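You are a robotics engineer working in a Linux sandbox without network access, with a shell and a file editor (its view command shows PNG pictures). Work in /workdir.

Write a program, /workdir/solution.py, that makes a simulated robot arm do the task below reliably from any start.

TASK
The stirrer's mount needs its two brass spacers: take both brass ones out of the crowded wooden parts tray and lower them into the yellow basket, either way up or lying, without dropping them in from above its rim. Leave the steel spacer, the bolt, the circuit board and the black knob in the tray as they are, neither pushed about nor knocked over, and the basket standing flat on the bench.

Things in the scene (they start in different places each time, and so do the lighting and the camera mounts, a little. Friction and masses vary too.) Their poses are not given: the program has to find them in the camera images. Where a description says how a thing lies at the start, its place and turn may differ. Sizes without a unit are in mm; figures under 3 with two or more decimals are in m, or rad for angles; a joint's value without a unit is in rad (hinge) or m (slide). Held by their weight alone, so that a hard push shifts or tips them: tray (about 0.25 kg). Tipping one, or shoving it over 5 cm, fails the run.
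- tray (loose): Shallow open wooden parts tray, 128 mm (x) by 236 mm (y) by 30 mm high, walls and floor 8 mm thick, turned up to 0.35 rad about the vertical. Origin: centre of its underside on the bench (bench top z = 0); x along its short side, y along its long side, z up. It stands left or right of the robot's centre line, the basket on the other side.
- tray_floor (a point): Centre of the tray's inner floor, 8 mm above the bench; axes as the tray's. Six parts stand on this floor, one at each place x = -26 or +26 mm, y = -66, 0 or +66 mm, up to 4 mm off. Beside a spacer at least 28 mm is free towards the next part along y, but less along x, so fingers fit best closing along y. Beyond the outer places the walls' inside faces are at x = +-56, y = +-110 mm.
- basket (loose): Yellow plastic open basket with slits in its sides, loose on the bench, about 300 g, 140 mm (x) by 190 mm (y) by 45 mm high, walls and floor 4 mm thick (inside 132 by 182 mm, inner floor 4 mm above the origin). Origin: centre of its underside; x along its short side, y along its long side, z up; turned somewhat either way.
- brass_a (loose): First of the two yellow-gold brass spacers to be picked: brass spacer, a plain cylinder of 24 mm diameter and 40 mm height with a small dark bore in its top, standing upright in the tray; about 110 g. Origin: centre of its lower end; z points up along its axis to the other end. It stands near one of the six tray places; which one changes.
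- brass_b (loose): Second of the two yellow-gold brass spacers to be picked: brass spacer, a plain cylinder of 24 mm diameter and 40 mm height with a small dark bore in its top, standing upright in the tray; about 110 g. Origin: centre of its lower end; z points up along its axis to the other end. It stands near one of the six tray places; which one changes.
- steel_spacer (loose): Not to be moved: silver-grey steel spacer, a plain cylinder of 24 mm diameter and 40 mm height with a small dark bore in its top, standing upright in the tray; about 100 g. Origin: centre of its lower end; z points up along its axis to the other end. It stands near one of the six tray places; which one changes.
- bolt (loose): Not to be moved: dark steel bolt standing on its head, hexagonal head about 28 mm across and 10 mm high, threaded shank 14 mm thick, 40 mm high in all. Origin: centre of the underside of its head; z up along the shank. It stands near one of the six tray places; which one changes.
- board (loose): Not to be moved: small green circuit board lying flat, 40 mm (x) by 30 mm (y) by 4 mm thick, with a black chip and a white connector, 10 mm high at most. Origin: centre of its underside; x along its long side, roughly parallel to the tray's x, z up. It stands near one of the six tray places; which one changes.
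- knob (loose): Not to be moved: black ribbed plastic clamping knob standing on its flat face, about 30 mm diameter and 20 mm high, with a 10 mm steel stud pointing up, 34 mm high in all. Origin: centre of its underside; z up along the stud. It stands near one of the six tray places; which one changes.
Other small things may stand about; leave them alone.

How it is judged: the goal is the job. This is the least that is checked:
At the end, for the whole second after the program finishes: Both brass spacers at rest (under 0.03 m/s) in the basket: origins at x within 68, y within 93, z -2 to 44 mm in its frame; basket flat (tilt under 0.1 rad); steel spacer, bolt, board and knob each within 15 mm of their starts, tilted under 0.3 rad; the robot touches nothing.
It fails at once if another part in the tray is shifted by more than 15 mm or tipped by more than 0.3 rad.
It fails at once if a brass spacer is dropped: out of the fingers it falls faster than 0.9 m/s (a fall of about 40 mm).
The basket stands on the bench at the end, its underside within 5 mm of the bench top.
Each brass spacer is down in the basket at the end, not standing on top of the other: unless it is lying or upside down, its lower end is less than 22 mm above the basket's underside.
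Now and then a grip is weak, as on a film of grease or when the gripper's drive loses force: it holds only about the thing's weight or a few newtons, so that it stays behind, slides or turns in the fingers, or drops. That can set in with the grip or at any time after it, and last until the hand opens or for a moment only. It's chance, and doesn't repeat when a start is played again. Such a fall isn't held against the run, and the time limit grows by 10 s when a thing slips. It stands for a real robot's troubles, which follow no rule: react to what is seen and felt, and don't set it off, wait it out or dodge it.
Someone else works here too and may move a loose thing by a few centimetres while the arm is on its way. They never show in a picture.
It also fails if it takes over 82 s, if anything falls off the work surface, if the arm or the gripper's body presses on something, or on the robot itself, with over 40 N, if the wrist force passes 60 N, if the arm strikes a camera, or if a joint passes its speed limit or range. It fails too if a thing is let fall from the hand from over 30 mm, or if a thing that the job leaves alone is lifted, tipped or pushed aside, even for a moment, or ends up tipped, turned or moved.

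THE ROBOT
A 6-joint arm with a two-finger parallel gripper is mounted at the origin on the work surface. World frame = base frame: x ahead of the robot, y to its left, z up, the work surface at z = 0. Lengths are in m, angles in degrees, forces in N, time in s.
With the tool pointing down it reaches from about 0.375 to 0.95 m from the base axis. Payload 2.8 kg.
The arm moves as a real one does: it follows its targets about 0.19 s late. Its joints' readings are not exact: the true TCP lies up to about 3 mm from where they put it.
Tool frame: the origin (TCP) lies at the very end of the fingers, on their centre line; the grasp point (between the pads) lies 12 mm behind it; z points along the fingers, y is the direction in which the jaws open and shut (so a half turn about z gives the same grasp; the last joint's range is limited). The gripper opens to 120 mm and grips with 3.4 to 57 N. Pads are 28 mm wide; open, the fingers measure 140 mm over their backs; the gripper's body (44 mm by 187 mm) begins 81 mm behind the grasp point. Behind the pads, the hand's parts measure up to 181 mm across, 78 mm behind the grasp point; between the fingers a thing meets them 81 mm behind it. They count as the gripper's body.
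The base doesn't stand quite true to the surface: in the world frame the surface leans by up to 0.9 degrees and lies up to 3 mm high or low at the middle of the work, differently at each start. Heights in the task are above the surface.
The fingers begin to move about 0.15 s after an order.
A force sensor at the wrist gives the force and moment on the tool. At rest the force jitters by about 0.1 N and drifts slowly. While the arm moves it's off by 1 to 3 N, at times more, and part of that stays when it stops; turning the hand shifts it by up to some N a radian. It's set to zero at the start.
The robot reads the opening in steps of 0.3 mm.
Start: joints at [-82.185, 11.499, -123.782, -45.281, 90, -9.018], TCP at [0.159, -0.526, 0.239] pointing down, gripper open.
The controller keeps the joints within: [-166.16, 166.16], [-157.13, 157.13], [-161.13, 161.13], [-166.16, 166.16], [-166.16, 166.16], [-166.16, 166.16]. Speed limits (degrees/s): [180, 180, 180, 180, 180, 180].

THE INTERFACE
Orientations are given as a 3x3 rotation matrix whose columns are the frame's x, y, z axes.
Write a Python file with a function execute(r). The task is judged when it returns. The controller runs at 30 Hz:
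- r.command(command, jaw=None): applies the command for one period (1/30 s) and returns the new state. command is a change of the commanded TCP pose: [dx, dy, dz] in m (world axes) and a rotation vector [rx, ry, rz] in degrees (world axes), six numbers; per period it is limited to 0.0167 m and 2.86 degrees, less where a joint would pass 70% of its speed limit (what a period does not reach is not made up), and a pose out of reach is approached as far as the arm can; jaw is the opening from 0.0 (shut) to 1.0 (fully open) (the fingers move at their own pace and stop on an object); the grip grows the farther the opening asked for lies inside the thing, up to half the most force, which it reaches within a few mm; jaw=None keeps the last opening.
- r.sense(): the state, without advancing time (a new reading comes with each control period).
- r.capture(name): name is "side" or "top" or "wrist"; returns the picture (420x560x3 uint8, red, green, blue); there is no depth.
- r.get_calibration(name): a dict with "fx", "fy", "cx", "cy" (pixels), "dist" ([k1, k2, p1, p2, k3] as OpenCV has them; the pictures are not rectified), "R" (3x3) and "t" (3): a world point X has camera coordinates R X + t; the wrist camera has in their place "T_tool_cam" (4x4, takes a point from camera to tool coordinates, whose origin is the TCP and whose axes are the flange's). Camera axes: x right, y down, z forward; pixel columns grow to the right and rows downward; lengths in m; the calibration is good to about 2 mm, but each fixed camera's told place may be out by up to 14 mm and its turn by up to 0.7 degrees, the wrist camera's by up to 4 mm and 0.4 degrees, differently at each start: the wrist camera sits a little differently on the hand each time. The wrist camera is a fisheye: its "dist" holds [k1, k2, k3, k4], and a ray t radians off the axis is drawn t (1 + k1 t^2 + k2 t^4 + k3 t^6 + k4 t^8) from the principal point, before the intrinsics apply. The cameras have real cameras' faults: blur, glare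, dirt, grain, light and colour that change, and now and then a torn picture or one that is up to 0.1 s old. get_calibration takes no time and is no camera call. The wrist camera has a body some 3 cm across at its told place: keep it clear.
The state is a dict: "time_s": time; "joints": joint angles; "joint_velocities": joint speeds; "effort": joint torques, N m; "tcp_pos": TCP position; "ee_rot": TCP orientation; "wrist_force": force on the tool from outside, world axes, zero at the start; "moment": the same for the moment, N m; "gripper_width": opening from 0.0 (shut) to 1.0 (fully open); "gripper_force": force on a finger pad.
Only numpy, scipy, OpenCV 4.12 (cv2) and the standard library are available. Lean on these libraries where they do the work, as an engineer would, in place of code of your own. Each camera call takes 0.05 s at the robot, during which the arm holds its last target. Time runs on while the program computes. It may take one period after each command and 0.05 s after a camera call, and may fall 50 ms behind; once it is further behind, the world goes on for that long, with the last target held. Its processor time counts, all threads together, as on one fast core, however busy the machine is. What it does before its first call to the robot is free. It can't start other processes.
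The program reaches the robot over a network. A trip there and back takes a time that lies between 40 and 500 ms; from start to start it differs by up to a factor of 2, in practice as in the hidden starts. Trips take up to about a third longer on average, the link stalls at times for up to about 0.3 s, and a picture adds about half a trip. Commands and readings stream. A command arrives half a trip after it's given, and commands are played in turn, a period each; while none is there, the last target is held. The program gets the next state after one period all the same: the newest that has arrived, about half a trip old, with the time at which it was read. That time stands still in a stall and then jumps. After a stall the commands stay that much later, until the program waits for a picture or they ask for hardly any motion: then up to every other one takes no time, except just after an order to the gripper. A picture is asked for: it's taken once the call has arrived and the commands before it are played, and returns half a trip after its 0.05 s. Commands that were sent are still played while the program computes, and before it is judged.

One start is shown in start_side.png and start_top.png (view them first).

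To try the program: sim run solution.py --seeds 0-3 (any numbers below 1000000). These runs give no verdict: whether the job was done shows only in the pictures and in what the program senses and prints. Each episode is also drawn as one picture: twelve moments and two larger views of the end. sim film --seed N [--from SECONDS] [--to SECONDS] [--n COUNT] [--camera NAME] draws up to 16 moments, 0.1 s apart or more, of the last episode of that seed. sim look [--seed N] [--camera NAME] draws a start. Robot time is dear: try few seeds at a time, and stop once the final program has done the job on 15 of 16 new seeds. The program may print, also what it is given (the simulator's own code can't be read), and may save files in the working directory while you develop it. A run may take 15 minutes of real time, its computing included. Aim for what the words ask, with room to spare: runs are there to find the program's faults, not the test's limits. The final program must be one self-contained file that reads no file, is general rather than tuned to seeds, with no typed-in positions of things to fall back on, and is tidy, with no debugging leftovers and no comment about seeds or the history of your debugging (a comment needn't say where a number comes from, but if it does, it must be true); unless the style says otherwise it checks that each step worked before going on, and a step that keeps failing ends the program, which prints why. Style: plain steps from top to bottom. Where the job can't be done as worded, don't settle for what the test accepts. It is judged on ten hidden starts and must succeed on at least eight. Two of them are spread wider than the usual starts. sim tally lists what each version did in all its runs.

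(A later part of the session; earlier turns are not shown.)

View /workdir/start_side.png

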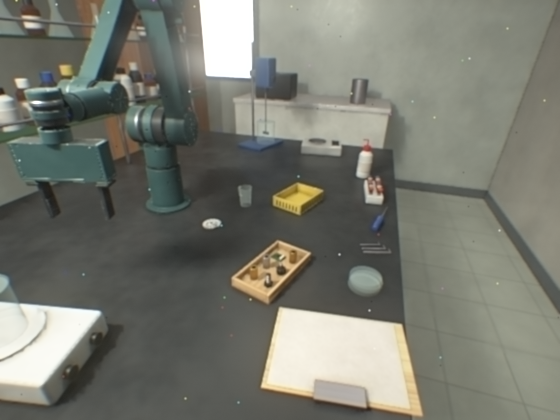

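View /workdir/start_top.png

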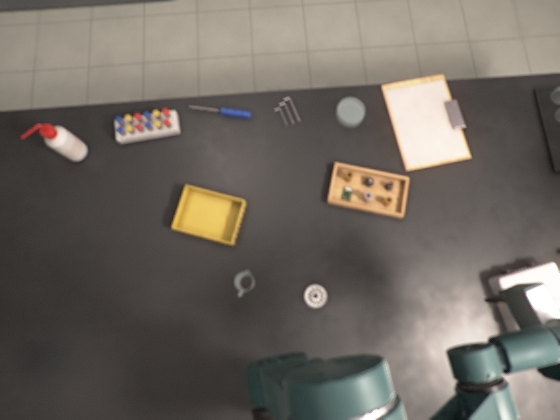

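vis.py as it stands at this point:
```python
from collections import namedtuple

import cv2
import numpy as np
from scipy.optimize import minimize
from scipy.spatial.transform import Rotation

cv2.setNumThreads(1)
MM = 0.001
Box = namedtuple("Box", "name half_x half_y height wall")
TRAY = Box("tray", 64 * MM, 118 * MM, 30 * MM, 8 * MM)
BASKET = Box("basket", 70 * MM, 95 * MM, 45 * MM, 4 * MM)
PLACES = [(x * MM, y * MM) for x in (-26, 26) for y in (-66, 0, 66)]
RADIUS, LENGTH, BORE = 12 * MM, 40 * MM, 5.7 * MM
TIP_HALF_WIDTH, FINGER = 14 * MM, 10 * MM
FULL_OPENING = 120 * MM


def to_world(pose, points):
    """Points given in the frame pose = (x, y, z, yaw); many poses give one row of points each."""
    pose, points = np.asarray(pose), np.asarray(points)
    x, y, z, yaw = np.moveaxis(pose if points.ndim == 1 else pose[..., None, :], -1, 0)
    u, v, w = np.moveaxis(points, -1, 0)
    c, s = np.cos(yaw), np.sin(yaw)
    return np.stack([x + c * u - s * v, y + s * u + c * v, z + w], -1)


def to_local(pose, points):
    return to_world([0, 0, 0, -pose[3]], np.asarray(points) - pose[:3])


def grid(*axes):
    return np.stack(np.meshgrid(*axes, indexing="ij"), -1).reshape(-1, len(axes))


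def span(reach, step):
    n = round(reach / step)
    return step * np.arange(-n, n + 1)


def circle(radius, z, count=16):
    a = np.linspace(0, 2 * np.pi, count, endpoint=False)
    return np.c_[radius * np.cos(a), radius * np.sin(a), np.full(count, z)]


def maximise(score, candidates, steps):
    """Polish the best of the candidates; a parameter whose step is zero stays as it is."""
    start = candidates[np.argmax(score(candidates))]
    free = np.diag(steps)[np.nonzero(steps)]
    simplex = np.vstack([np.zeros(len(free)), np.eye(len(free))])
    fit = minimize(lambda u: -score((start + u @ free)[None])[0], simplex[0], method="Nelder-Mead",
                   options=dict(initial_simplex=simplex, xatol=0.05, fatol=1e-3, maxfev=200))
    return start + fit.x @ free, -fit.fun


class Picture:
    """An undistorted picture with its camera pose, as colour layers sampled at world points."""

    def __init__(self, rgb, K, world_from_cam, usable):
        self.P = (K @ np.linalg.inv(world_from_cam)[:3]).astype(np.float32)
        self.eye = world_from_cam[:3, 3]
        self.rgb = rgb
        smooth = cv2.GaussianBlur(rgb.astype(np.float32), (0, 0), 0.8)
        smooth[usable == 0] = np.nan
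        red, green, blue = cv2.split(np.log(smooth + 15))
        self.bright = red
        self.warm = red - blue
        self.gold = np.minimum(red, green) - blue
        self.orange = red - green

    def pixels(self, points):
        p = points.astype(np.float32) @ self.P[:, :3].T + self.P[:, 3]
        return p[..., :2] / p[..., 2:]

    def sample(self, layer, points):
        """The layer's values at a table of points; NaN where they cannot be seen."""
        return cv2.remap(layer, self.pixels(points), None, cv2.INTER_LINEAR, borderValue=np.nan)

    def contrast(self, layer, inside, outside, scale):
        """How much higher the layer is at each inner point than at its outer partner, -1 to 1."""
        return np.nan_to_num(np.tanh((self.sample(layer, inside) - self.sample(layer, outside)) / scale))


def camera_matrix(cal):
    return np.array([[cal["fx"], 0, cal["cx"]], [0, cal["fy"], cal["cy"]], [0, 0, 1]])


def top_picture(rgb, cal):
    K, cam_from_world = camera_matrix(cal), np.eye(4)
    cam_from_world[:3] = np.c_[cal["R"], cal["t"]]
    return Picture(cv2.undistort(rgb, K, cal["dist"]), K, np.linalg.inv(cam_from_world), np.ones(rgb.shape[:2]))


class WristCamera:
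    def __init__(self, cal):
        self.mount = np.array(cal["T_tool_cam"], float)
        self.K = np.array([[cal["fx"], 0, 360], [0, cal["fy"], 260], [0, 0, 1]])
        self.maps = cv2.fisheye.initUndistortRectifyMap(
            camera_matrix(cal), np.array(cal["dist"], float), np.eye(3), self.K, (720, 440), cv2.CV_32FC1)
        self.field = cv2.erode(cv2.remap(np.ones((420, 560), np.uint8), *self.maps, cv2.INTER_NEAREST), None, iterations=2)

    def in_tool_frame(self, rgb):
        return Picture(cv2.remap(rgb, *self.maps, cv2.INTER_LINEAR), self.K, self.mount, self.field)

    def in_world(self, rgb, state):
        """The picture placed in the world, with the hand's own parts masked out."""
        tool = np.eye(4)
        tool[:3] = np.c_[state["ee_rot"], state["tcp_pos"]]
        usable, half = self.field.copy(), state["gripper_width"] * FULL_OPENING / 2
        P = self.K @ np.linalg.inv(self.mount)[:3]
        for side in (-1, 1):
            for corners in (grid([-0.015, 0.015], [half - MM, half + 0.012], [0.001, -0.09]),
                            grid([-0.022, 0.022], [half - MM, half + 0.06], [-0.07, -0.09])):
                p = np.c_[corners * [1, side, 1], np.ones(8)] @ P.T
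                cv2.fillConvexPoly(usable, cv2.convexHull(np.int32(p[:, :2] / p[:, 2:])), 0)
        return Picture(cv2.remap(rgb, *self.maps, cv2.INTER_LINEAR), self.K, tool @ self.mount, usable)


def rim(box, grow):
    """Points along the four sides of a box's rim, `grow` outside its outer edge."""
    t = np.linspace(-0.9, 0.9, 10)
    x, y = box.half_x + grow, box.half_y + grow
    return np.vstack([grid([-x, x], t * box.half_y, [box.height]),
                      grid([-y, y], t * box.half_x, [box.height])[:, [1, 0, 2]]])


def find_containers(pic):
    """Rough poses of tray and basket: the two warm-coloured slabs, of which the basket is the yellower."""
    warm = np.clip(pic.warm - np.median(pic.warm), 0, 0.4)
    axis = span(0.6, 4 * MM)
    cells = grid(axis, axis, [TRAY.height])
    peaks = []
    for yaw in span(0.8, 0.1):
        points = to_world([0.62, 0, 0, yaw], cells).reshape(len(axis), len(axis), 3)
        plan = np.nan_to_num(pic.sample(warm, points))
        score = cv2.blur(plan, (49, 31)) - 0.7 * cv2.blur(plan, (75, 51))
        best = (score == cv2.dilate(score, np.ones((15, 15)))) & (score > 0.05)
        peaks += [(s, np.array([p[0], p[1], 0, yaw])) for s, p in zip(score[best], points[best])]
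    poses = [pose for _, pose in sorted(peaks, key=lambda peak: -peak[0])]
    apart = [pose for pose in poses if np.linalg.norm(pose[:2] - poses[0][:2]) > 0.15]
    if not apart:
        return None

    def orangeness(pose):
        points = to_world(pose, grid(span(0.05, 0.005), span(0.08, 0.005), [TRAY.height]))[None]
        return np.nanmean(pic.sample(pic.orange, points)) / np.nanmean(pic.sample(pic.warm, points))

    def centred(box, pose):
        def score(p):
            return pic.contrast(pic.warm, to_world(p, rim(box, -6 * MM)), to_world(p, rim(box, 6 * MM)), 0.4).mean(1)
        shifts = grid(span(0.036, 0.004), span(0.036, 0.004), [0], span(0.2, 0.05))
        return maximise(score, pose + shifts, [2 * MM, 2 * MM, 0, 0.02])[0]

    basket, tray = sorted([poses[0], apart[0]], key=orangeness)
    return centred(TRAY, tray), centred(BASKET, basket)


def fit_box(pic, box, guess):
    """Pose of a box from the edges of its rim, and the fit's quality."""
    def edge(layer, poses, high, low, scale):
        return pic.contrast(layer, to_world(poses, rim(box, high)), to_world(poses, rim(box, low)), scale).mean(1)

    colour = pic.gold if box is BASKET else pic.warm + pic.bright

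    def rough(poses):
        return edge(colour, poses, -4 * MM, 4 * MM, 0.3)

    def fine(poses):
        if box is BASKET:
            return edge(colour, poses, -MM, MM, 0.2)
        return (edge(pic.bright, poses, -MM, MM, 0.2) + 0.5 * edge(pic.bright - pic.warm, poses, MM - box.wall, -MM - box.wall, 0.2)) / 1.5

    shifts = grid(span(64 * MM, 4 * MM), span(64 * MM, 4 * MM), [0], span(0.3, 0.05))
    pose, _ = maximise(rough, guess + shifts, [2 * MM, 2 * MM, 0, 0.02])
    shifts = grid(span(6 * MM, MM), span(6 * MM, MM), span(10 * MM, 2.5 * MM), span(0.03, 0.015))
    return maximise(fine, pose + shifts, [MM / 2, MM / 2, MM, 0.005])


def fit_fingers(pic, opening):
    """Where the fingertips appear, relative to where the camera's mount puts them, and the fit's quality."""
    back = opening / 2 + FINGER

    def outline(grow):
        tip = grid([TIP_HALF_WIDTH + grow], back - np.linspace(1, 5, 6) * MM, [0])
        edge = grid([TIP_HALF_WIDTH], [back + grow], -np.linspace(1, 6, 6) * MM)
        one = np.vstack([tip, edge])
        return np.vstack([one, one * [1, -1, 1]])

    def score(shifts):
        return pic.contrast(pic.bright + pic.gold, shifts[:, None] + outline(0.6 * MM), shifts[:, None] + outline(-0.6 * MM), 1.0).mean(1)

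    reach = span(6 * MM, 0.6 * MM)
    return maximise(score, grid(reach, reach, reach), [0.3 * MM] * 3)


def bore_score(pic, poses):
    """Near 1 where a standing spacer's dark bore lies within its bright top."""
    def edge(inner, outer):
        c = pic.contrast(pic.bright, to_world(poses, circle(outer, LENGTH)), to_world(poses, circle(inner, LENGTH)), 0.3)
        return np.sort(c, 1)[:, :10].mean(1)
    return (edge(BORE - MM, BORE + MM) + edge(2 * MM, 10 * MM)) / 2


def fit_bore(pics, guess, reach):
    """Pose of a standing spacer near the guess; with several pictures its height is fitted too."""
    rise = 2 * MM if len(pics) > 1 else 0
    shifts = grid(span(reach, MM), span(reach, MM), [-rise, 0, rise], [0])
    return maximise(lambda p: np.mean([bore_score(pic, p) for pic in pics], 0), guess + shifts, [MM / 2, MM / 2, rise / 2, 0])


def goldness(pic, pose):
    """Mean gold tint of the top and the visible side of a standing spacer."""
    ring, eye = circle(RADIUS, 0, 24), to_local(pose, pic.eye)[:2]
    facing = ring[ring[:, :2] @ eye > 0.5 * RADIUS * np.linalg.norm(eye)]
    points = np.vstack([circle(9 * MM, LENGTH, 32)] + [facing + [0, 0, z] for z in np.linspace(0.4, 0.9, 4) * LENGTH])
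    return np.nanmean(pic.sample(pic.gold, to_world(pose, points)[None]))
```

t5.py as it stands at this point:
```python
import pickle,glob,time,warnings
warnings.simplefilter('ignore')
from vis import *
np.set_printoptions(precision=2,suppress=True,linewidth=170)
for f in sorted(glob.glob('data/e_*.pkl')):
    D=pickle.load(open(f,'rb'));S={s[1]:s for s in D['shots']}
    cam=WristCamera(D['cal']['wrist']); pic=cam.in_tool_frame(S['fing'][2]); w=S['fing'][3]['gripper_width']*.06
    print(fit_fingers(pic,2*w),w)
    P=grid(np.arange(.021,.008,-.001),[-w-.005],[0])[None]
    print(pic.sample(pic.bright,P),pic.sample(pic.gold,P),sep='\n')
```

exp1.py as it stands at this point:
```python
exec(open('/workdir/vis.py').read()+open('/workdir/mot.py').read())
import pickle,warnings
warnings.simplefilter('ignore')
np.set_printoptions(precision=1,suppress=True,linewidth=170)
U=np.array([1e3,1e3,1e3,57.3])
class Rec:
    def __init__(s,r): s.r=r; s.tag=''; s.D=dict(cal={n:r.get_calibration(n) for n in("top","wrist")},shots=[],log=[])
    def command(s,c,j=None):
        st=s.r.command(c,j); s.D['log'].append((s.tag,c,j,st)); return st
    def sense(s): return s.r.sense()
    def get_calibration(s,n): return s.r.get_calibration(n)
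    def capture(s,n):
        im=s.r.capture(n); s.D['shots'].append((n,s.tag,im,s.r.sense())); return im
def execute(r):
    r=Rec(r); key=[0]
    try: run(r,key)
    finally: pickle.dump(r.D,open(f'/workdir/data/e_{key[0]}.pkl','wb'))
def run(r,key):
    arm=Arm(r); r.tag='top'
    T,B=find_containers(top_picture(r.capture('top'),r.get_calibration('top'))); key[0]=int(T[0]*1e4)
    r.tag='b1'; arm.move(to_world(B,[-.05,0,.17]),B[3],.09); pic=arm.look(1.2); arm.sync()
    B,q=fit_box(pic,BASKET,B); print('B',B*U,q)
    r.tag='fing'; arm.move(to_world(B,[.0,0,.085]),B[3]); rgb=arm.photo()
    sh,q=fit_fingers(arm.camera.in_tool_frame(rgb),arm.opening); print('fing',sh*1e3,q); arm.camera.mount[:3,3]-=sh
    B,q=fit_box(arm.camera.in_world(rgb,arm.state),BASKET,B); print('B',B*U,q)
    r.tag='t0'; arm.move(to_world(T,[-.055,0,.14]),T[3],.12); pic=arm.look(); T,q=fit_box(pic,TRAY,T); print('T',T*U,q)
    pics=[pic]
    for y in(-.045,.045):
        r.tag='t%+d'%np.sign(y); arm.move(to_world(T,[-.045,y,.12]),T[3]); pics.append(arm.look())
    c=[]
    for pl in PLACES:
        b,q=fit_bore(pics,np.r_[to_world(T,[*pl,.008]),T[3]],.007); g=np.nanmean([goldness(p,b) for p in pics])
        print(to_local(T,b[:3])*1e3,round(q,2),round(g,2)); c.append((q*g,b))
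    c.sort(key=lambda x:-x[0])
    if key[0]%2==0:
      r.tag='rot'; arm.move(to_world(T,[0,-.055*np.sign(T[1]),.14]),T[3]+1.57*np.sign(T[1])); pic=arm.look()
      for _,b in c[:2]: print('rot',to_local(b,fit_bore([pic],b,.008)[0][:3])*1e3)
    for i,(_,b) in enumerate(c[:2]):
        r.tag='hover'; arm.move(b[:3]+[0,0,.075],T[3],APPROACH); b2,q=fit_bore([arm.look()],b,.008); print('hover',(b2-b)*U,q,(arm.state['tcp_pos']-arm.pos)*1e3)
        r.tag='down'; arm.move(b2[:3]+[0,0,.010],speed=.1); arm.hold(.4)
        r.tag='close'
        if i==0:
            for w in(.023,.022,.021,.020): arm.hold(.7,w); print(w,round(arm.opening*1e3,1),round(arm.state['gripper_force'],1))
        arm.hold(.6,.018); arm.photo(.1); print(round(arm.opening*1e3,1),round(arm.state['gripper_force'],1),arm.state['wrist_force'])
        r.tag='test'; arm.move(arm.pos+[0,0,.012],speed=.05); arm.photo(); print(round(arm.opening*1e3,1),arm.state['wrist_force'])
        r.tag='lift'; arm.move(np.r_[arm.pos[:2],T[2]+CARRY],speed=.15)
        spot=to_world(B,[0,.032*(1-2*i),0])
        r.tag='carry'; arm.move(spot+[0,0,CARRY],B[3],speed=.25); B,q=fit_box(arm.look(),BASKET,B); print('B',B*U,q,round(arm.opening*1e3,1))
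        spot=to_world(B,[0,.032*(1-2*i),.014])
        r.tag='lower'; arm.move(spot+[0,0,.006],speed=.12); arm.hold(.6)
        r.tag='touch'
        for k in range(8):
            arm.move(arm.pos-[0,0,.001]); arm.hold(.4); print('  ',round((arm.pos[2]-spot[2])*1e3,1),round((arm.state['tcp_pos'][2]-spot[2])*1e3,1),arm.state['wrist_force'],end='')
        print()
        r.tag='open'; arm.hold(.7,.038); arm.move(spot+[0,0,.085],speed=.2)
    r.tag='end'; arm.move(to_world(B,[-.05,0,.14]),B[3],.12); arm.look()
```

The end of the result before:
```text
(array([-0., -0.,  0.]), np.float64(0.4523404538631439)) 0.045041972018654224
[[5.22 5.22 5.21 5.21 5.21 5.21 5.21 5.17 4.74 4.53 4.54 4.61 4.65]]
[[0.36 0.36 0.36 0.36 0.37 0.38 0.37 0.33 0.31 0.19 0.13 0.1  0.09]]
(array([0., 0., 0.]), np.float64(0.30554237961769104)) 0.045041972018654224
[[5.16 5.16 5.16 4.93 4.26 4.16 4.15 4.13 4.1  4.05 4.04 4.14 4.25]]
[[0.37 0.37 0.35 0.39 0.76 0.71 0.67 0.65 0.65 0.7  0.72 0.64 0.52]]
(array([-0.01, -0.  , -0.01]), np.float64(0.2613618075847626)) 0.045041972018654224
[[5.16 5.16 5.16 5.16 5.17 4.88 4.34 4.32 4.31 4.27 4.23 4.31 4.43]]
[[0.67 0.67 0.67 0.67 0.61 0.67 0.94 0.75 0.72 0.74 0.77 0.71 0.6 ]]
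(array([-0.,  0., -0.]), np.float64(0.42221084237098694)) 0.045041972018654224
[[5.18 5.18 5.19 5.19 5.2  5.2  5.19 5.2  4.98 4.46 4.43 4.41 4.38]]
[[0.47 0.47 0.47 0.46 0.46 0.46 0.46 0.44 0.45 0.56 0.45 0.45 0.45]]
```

```bash
cd /workdir; python3 - <<'E'
s=open('vis.py').read()
s=s.replace("pic.contrast(pic.bright + pic.gold, shifts[:, None] + outline(0.6 * MM), shifts[:, None] + outline(-0.6 * MM), 1.0)","pic.contrast(pic.bright, shifts[:, None] + light, shifts[:, None] + dark, 0.5)")
s=s.replace("    def score(shifts):\n","    light, dark = outline(0.6 * MM), outline(-0.6 * MM)\n\n    def score(shifts):\n")
s=s.replace("-np.linspace(1, 6, 6) * MM","-np.linspace(2, 12, 6) * MM")
s=s.replace('''        if box is BASKET:
            return edge(colour, poses, -MM, MM, 0.2)
''','')
s=s.replace("(edge(pic.bright, poses, -MM, MM, 0.2) + 0.5 * edge(pic.bright - pic.warm, poses, MM - box.wall, -MM - box.wall, 0.2)) / 1.5","(2 * edge(pic.bright, poses, -MM, MM, 0.3) + edge(pic.bright, poses, MM - box.wall, -MM - box.wall, 0.3)) / 3")
open('vis.py','w').write(s)
E
cat > t5.py <<'E'
import pickle,glob,time,warnings
warnings.simplefilter('ignore')
from vis import *
np.set_printoptions(precision=1,suppress=True,linewidth=170)
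U=np.array([1e3,1e3,1e3,57.3])
for f in sorted(glob.glob('data/e_*.pkl')):
    D=pickle.load(open(f,'rb'));S={s[1]:s for s in D['shots']}
    cam=WristCamera(D['cal']['wrist']); pic=cam.in_tool_frame(S['fing'][2]); w=S['fing'][3]['gripper_width']*.06
    sh,q=fit_fingers(pic,2*w);print(f,sh*1e3,q);cam.mount[:3,3]-=sh
    T,B=find_containers(top_picture(S['top'][2],D['cal']['top']))
    P={}
    for _,k,im,st in D['shots'][1:]:
        pic=P[k]=cam.in_world(im,st)
        if k in('b1','fing','carry','end'): p,q=fit_box(pic,BASKET,B);print('  ',k,p*U,round(q,2))
        if k in('t0','t-1','t+1','rot'): T,q=fit_box(pic,TRAY,T);print('  ',k,T*U,round(q,2))
    for pl in PLACES:
        b,q=fit_bore([P[k] for k in('t0','t-1','t+1')],np.r_[to_world(T,[*pl,.008]),0],.007)
        if q>.8: print('   bore',b*U, 'rot' in P and (fit_bore([P['rot']],b,.008)[0]-b)*U)
    for y in(-.032,.032):
        b,q=fit_bore([P['end']],np.r_[to_world(p,[0,y,.004]),0],.01);print('   inb',to_local(p,b[:3])*1e3,q)
    zs=[(st['tcp_pos'][2]) for t,c,j,st in D['log'] if t=='touch']; print('  touch z',zs[len(zs)//2-1]*1e3-14,zs[-1]*1e3-14,'grasp z',[s[3]['tcp_pos'][2]*1e3-10 for s in D['shots'] if s[1]=='close'])
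E
python3 t5.py; python3 t3.py | grep -E "b120|b80|t160" | grep -v fing | cut -c1-60
```

```text
data/e_4649.pkl [-1.1 -0.2  1.6] 0.6407210826873779
   b1 [648.2 237.3   7.2  22.1] 0.8
   fing [648.7 237.5   6.9  21.9] 0.7
   t0 [476.2 -67.2   1.9  -1.7] 0.84
   t-1 [476.4 -67.2   1.4  -1.8] 0.83
   t+1 [477.1 -66.9   1.9  -1.5] 0.85
   carry [649.  237.9   6.9  21.9] 0.66
   carry [648.7 237.1   7.   22.1] 0.62
   end [648.4 237.5   7.1  22. ] 0.83
   bore [454.    0.3   9.9   0. ] False
   bore [ 497.5 -134.1    8.6    0. ] False
   bore [504.   -2.1   9.8   0. ] False
   inb [  2.1 -31.8   4. ] 0.9931063652038574
   inb [ 6.  33.6  4. ] 0.9943855404853821
  touch z 6.377546283999614 7.338584119306741 grasp z [np.float64(8.705049180133106), np.float64(9.706417069308596)]
data/e_5617.pkl [1.9 1.7 3.9] 0.844965934753418
   b1 [655.7 199.4   3.5 -19.7] 0.86
   fing [655.6 199.    3.2 -19.5] 0.63
   t0 [ 579.3 -252.3   -2.7  -14.6] 0.87
   t-1 [ 578.9 -252.2   -3.1  -14.6] 0.85
   t+1 [ 579.5 -251.7   -2.8  -14.6] 0.85
   carry [655.7 199.5   2.7 -19.4] 0.59
   carry [655.5 199.1   3.4 -19.8] 0.59
   end [655.5 199.7   3.5 -19.7] 0.84
   bore [ 558.5 -244.3    4.9    0. ] False
   bore [ 571.1 -181.     5.9    0. ] False
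   bore [ 586.7 -320.4    4.2    0. ] False
   inb [  5.3 -32.4   4. ] 0.9997866749763489
   inb [ 5.4 31.8  4. ] 0.9996465444564819
  touch z 2.9859258283226886 2.0325061159123194 grasp z [np.float64(4.234696438484411), np.float64(5.0080843465547495)]
data/e_5797.pkl [-0.2  0.8  5.7] 0.6540327072143555
   b1 [ 535.3 -130.9    6.2  -23.5] 0.83
   fing [ 535.3 -131.8    5.2  -23.4] 0.64
   t0 [588.  147.5   3.9 -24.7] 0.88
   t-1 [587.2 147.2   3.6 -24.7] 0.88
   t+1 [587.9 147.2   3.4 -24.6] 0.82
   carry [ 535.8 -131.8    5.5  -23.5] 0.53
   carry [ 530.9 -138.2    5.1  -23.7] 0.53
   end [ 531.3 -144.8    5.6  -22.6] 0.77
   bore [538.7 100.9  11.8   0. ] False
   bore [594.1 214.9  11.2   0. ] False
   bore [637.6 198.1  10.3   0. ] False
   inb [  4.  -33.6   4. ] 0.9996837377548218
   inb [ 6.2 29.3  4. ] 0.9999066591262817
  touch z -7.054072696444523 -6.998531218171013 grasp z [np.float64(-0.6106731550234024), np.float64(0.19459908596645725)]
data/e_6298.pkl [-1.   2.1 -0.7] 0.7442747950553894
   b1 [ 589.3 -192.5    3.2   -7. ] 0.82
   fing [ 589.6 -193.     2.7   -6.9] 0.61
   t0 [647.9  66.8   2.7  -9.6] 0.87
   t-1 [647.4  66.1   2.3  -9.6] 0.89
   t+1 [648.2  66.4   2.   -9.5] 0.83
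   rot [647.2  65.    4.8  -9.6] 0.6
   carry [ 590.1 -192.8    2.3   -6.9] 0.56
   carry [ 589.5 -193.3    2.6   -7.1] 0.61
   end [ 589.4 -192.2    3.2   -6.9] 0.81
   bore [626.8  72.3   9.6   0. ] [-0.8 -2.   0.   0. ]
   bore [660.2  -5.2  10.2   0. ] [-1.2 -2.4  0.   0. ]
   bore [674.3  58.6  10.1   0. ] [-0.9 -1.9  0.   0. ]
   inb [  6.  -35.9   4. ] 0.999387800693512
   inb [ 2.2 32.1  4. ] 0.9990168809890747
  touch z 1.7394986287602077 0.9841279631070456 grasp z [np.float64(9.057890725267232), np.float64(9.481438131382589)]
  t160 [ 567.4 -100.4    0.6   29.3] 0.84 0.16 | 1.00  [-29.
  b120 [496.3 289.6   1.1   6.9] 0.79 0.15 
  b80 [497.3 289.4   0.4   7.2] 0.56 0.17 
  t160 [ 592.8 -140.6   -3.    12.8] 0.8 0.15 | 0.37  [-36.5
  b120 [578.4 142.5   0.4  -8.2] 0.24 0.15 
  b80 [581.6 142.7  -5.5  -8. ] 0.23 0.16 
  t160 [584.2 123.9   3.9 -21.6] 0.45 0.16 | 0.99  [-22.6 -6
  b120 [ 543.9 -181.9    2.1   19.7] 0.53 0.15 
  b80 [ 544.2 -181.9    1.4   19.8] 0.35 0.16 
  t160 [623.4 194.2   2.1 -10.6] 0.69 0.19 | 0.75  [-24.5 -6
  b120 [ 578.4 -130.8   -1.1  -18.6] 0.74 0.15 
  b80 [ 578.7 -130.8   -1.5  -18.9] 0.56 0.16
```

```bash
cd /workdir; python3 - <<'E'
s=open('exp1.py').read()
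a=s.index("    if key[0]%2==0:")
s=s[:a].replace('data/e_','data/d_').replace("print(to_local(T,b[:3])*1e3,round(q,2),round(g,2)); ","print(round(q,2),round(g,2),end=' | '); ")+'''    print()
    def rot(R):
        turn=Rotation.from_matrix(R@arm.rot.T).as_rotvec(degrees=True); n=int(np.linalg.norm(turn)/2)+1
        for k in range(n): arm.step((0,0,0),turn/n)
    for i,(_,b) in enumerate(c[:2]):
        r.tag='hover'; arm.move(b[:3]+[0,0,.075],T[3],APPROACH); b2,q=fit_bore([arm.look()],b,.008)
        arm.move(b2[:3]+[0,0,.012],speed=.1); arm.hold(.4); arm.hold(.6,.02)
        arm.move(np.r_[arm.pos[:2],T[2]+CARRY],speed=.15)
        if i==0: spot=b[:3]+[0,0,.05]
        elif key[0]%2: spot=to_world(B,[0,.02,.05])
        else: spot=to_world(T,[-.12,0,.045])
        arm.move(np.r_[spot[:2],T[2]+CARRY],speed=.25)
        rot(pointing_down(T[3])@Rotation.from_euler('x',20 if i==0 else 0,degrees=True).as_matrix()@Rotation.from_euler('y',0 if i==0 else 35,degrees=True).as_matrix())
        arm.move(spot,speed=.1); arm.hold(.5); arm.hold(.5,.036); arm.move(spot+[0,0,.06],speed=.2)
        for j,(x,y,z) in enumerate([(-.06,0,.2),(-.06,0,.11),(-.03,.03,.1)]):
            r.tag=f's{i}{j}'; arm.move(to_world(np.r_[spot[:2],T[2],T[3]],[x,y,z]),T[3],.12); arm.look()
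    r.tag='b2'; arm.move(to_world(B,[-.05,0,.15]),B[3],.12); B,q=fit_box(arm.look(),BASKET,B)
    if key[0]%2==0:
        arm.move(to_world(B,[0,0,.08]),B[3],.02); arm.move(to_world(B,[0,0,.010]),speed=.1); arm.hold(1); f0=arm.state['wrist_force'][2]
        for k in range(14):
            arm.move(arm.pos-[0,0,.001]); arm.hold(.35)
            if arm.state['wrist_force'][2]-f0>4: break
        print('floor touch minus vision',(arm.state['tcp_pos'][2]-B[2]-.004)*1e3)
'''
open('exp2.py','w').write(s)
E
sim run exp2.py --seeds 8-12
```

```text
seed 8: ran (38.73 s, 1.2 s of it while the program computed)
  peaks (forces smoothed over 0.04 s; joint_speed as a share of its limit): {'wrist_N': 2.84, 'joint_speed': 0.68}; upsets: ['basket was moved 16 mm at 2.4 s']
  printed:
    B [ 566.2 -174.8    0.3    2.7] 0.7815595269203186
    fing [-1.8 -0.6  1.3] 0.6600745916366577
    B [ 568.3 -174.7    1.3    2.8] 0.6196738481521606
    T [588.5 326.4   0.4  12.9] 0.7916697859764099
    1.0 0.08 | 0.63 0.1 | 0.59 0.01 | 0.18 0.03 | 1.0 0.35 | 1.0 0.38 | 
seed 9: stopped at 29.38 s: the arm or the gripper's body pressed on something with over 40 N (arm upper on table_c0) (29.38 s, 0.83 s of it while the program computed)
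  peaks (forces smoothed over 0.04 s; joint_speed as a share of its limit): {'wrist_N': 2.39, 'joint_speed': 0.69}; upsets: ['basket was moved 22 mm at 3.7 s']
  printed:
    B [471.6 258.6  -1.   39.4] 0.7390727996826172
    fing [-0.8  2.7  1.4] 0.5480826497077942
    B [470.3 261.1  -0.   39.4] 0.6261231899261475
    T [764.2 774.6  -5.4  24.3] 0.037986643612384796
    -0.01 -0.06 | -0.02 -0.06 | -0.02 -0.06 | 0.01 -0.05 | -0.0 -0.07 | -0.01 -0.06 | 
seed 10: ran (43.51 s, 1.13 s of it while the program computed)
  peaks (forces smoothed over 0.04 s; joint_speed as a share of its limit): {'wrist_N': 10.23, 'joint_speed': 0.68}
  printed:
    B [ 465.8 -211.9   -0.3    7.6] 0.817783772945404
    fing [-3.2 -1.5  4.6] 0.5872010588645935
    B [ 469.1 -213.     2.9    7.5] 0.6492649912834167
    T [680.1 229.8   2.8 -13. ] 0.8667097091674805
    1.0 0.48 | 0.08 -0.0 | 0.13 0.06 | 1.0 0.47 | 0.68 0.09 | 0.92 0.04 | 
    floor touch minus vision -2.9678112758801816
seed 11: ran (38.07 s, 1.14 s of it while the program computed)
  peaks (forces smoothed over 0.04 s; joint_speed as a share of its limit): {'wrist_N': 2.65, 'joint_speed': 0.69}
  printed:
    B [ 472.9 -272.2   -3.1  -39.2] 0.827534019947052
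    fing [-4.   2.1  3.2] 0.8190281391143799
    B [ 477.9 -273.2   -0.4  -39.1] 0.6387050747871399
    T [508.2 277.1  -3.1  -5.7] 0.8481054306030273
    0.99 0.41 | 0.18 0.02 | 0.5 0.05 | 1.0 0.1 | 0.63 0.1 | 1.0 0.49 | 
seed 12: stopped at 40.81 s: the force at the wrist passed 60 N (40.81 s, 1.02 s of it while the program computed)
  peaks (forces smoothed over 0.04 s; joint_speed as a share of its limit): {'wrist_N': 61.13, 'joint_speed': 0.7}
  printed:
    B [595.7 306.5   1.7  -1.5] 0.8424347043037415
    fing [ 0.6  0.5 -1. ] 0.6285030245780945
    B [595.1 306.1   0.1  -1.6] 0.6528432965278625
    T [ 517.5 -239.9    3.4  -23. ] 0.8648455142974854
    1.0 0.47 | 0.36 0.01 | 0.55 0.04 | 1.0 0.09 | 0.12 -0.04 | 1.0 0.41 | 
seed 8 drawn, picture: /workdir/pics/film_14_8.png
seed 9 drawn, picture: /workdir/pics/film_14_9.png
seed 10 drawn, picture: /workdir/pics/film_14_10.png
seed 11 drawn, picture: /workdir/pics/film_14_11.png
seed 12 drawn, picture: /workdir/pics/film_14_12.png
5 run
```

```bash
cd /workdir; ls -tr data; cat > t6.py <<'E'
import pickle,glob,os
from vis import *
rows=[]
for f in sorted(glob.glob('data/d_*.pkl')):
    D=pickle.load(open(f,'rb'));S={s[1]:s for s in D['shots']}
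    print(f,list(S))
    if 's12' in S: rows.append(np.hstack([S[k][2][:330,60:520,::-1] for k in('s01','s02','s10','s12')]))
    else: cv2.imwrite('m1.png',S['top'][2][...,::-1])
cv2.imwrite('m.png',np.vstack(rows))
E
python3 t6.py; sim look --seed 9 --camera top
```

View /workdir/m.png

View /workdir/pics/film_14_12.png

View /workdir/pics/film_14_9.png

```text
c_592_-151.pkl
c_595_126.pkl
c_555_-76.pkl
c_638_198.pkl
e_4649.pkl
e_6298.pkl
e_5617.pkl
e_5797.pkl
d_8295.pkl
d_4827.pkl
d_5781.pkl
d_6644.pkl
d_5094.pkl
data/d_4827.pkl ['top', 'b1', 'fing', 't0', 't-1', 't+1', 'hover', 's00', 's01', 's02', 's10', 's11', 's12', 'b2']
data/d_5094.pkl ['top', 'b1', 'fing', 't0', 't-1', 't+1', 'hover', 's00', 's01', 's02', 's10', 's11', 's12', 'b2']
data/d_5781.pkl ['top', 'b1', 'fing', 't0', 't-1', 't+1', 'hover', 's00', 's01', 's02', 's10', 's11', 's12', 'b2']
data/d_6644.pkl ['top', 'b1', 'fing', 't0', 't-1', 't+1', 'hover', 's00', 's01', 's02', 's10', 's11', 's12', 'b2']
data/d_8295.pkl ['top', 'b1', 'fing', 't0', 't-1', 't+1', 'hover', 's00', 's01', 's02']
picture: /workdir/pics/look_10.png
```

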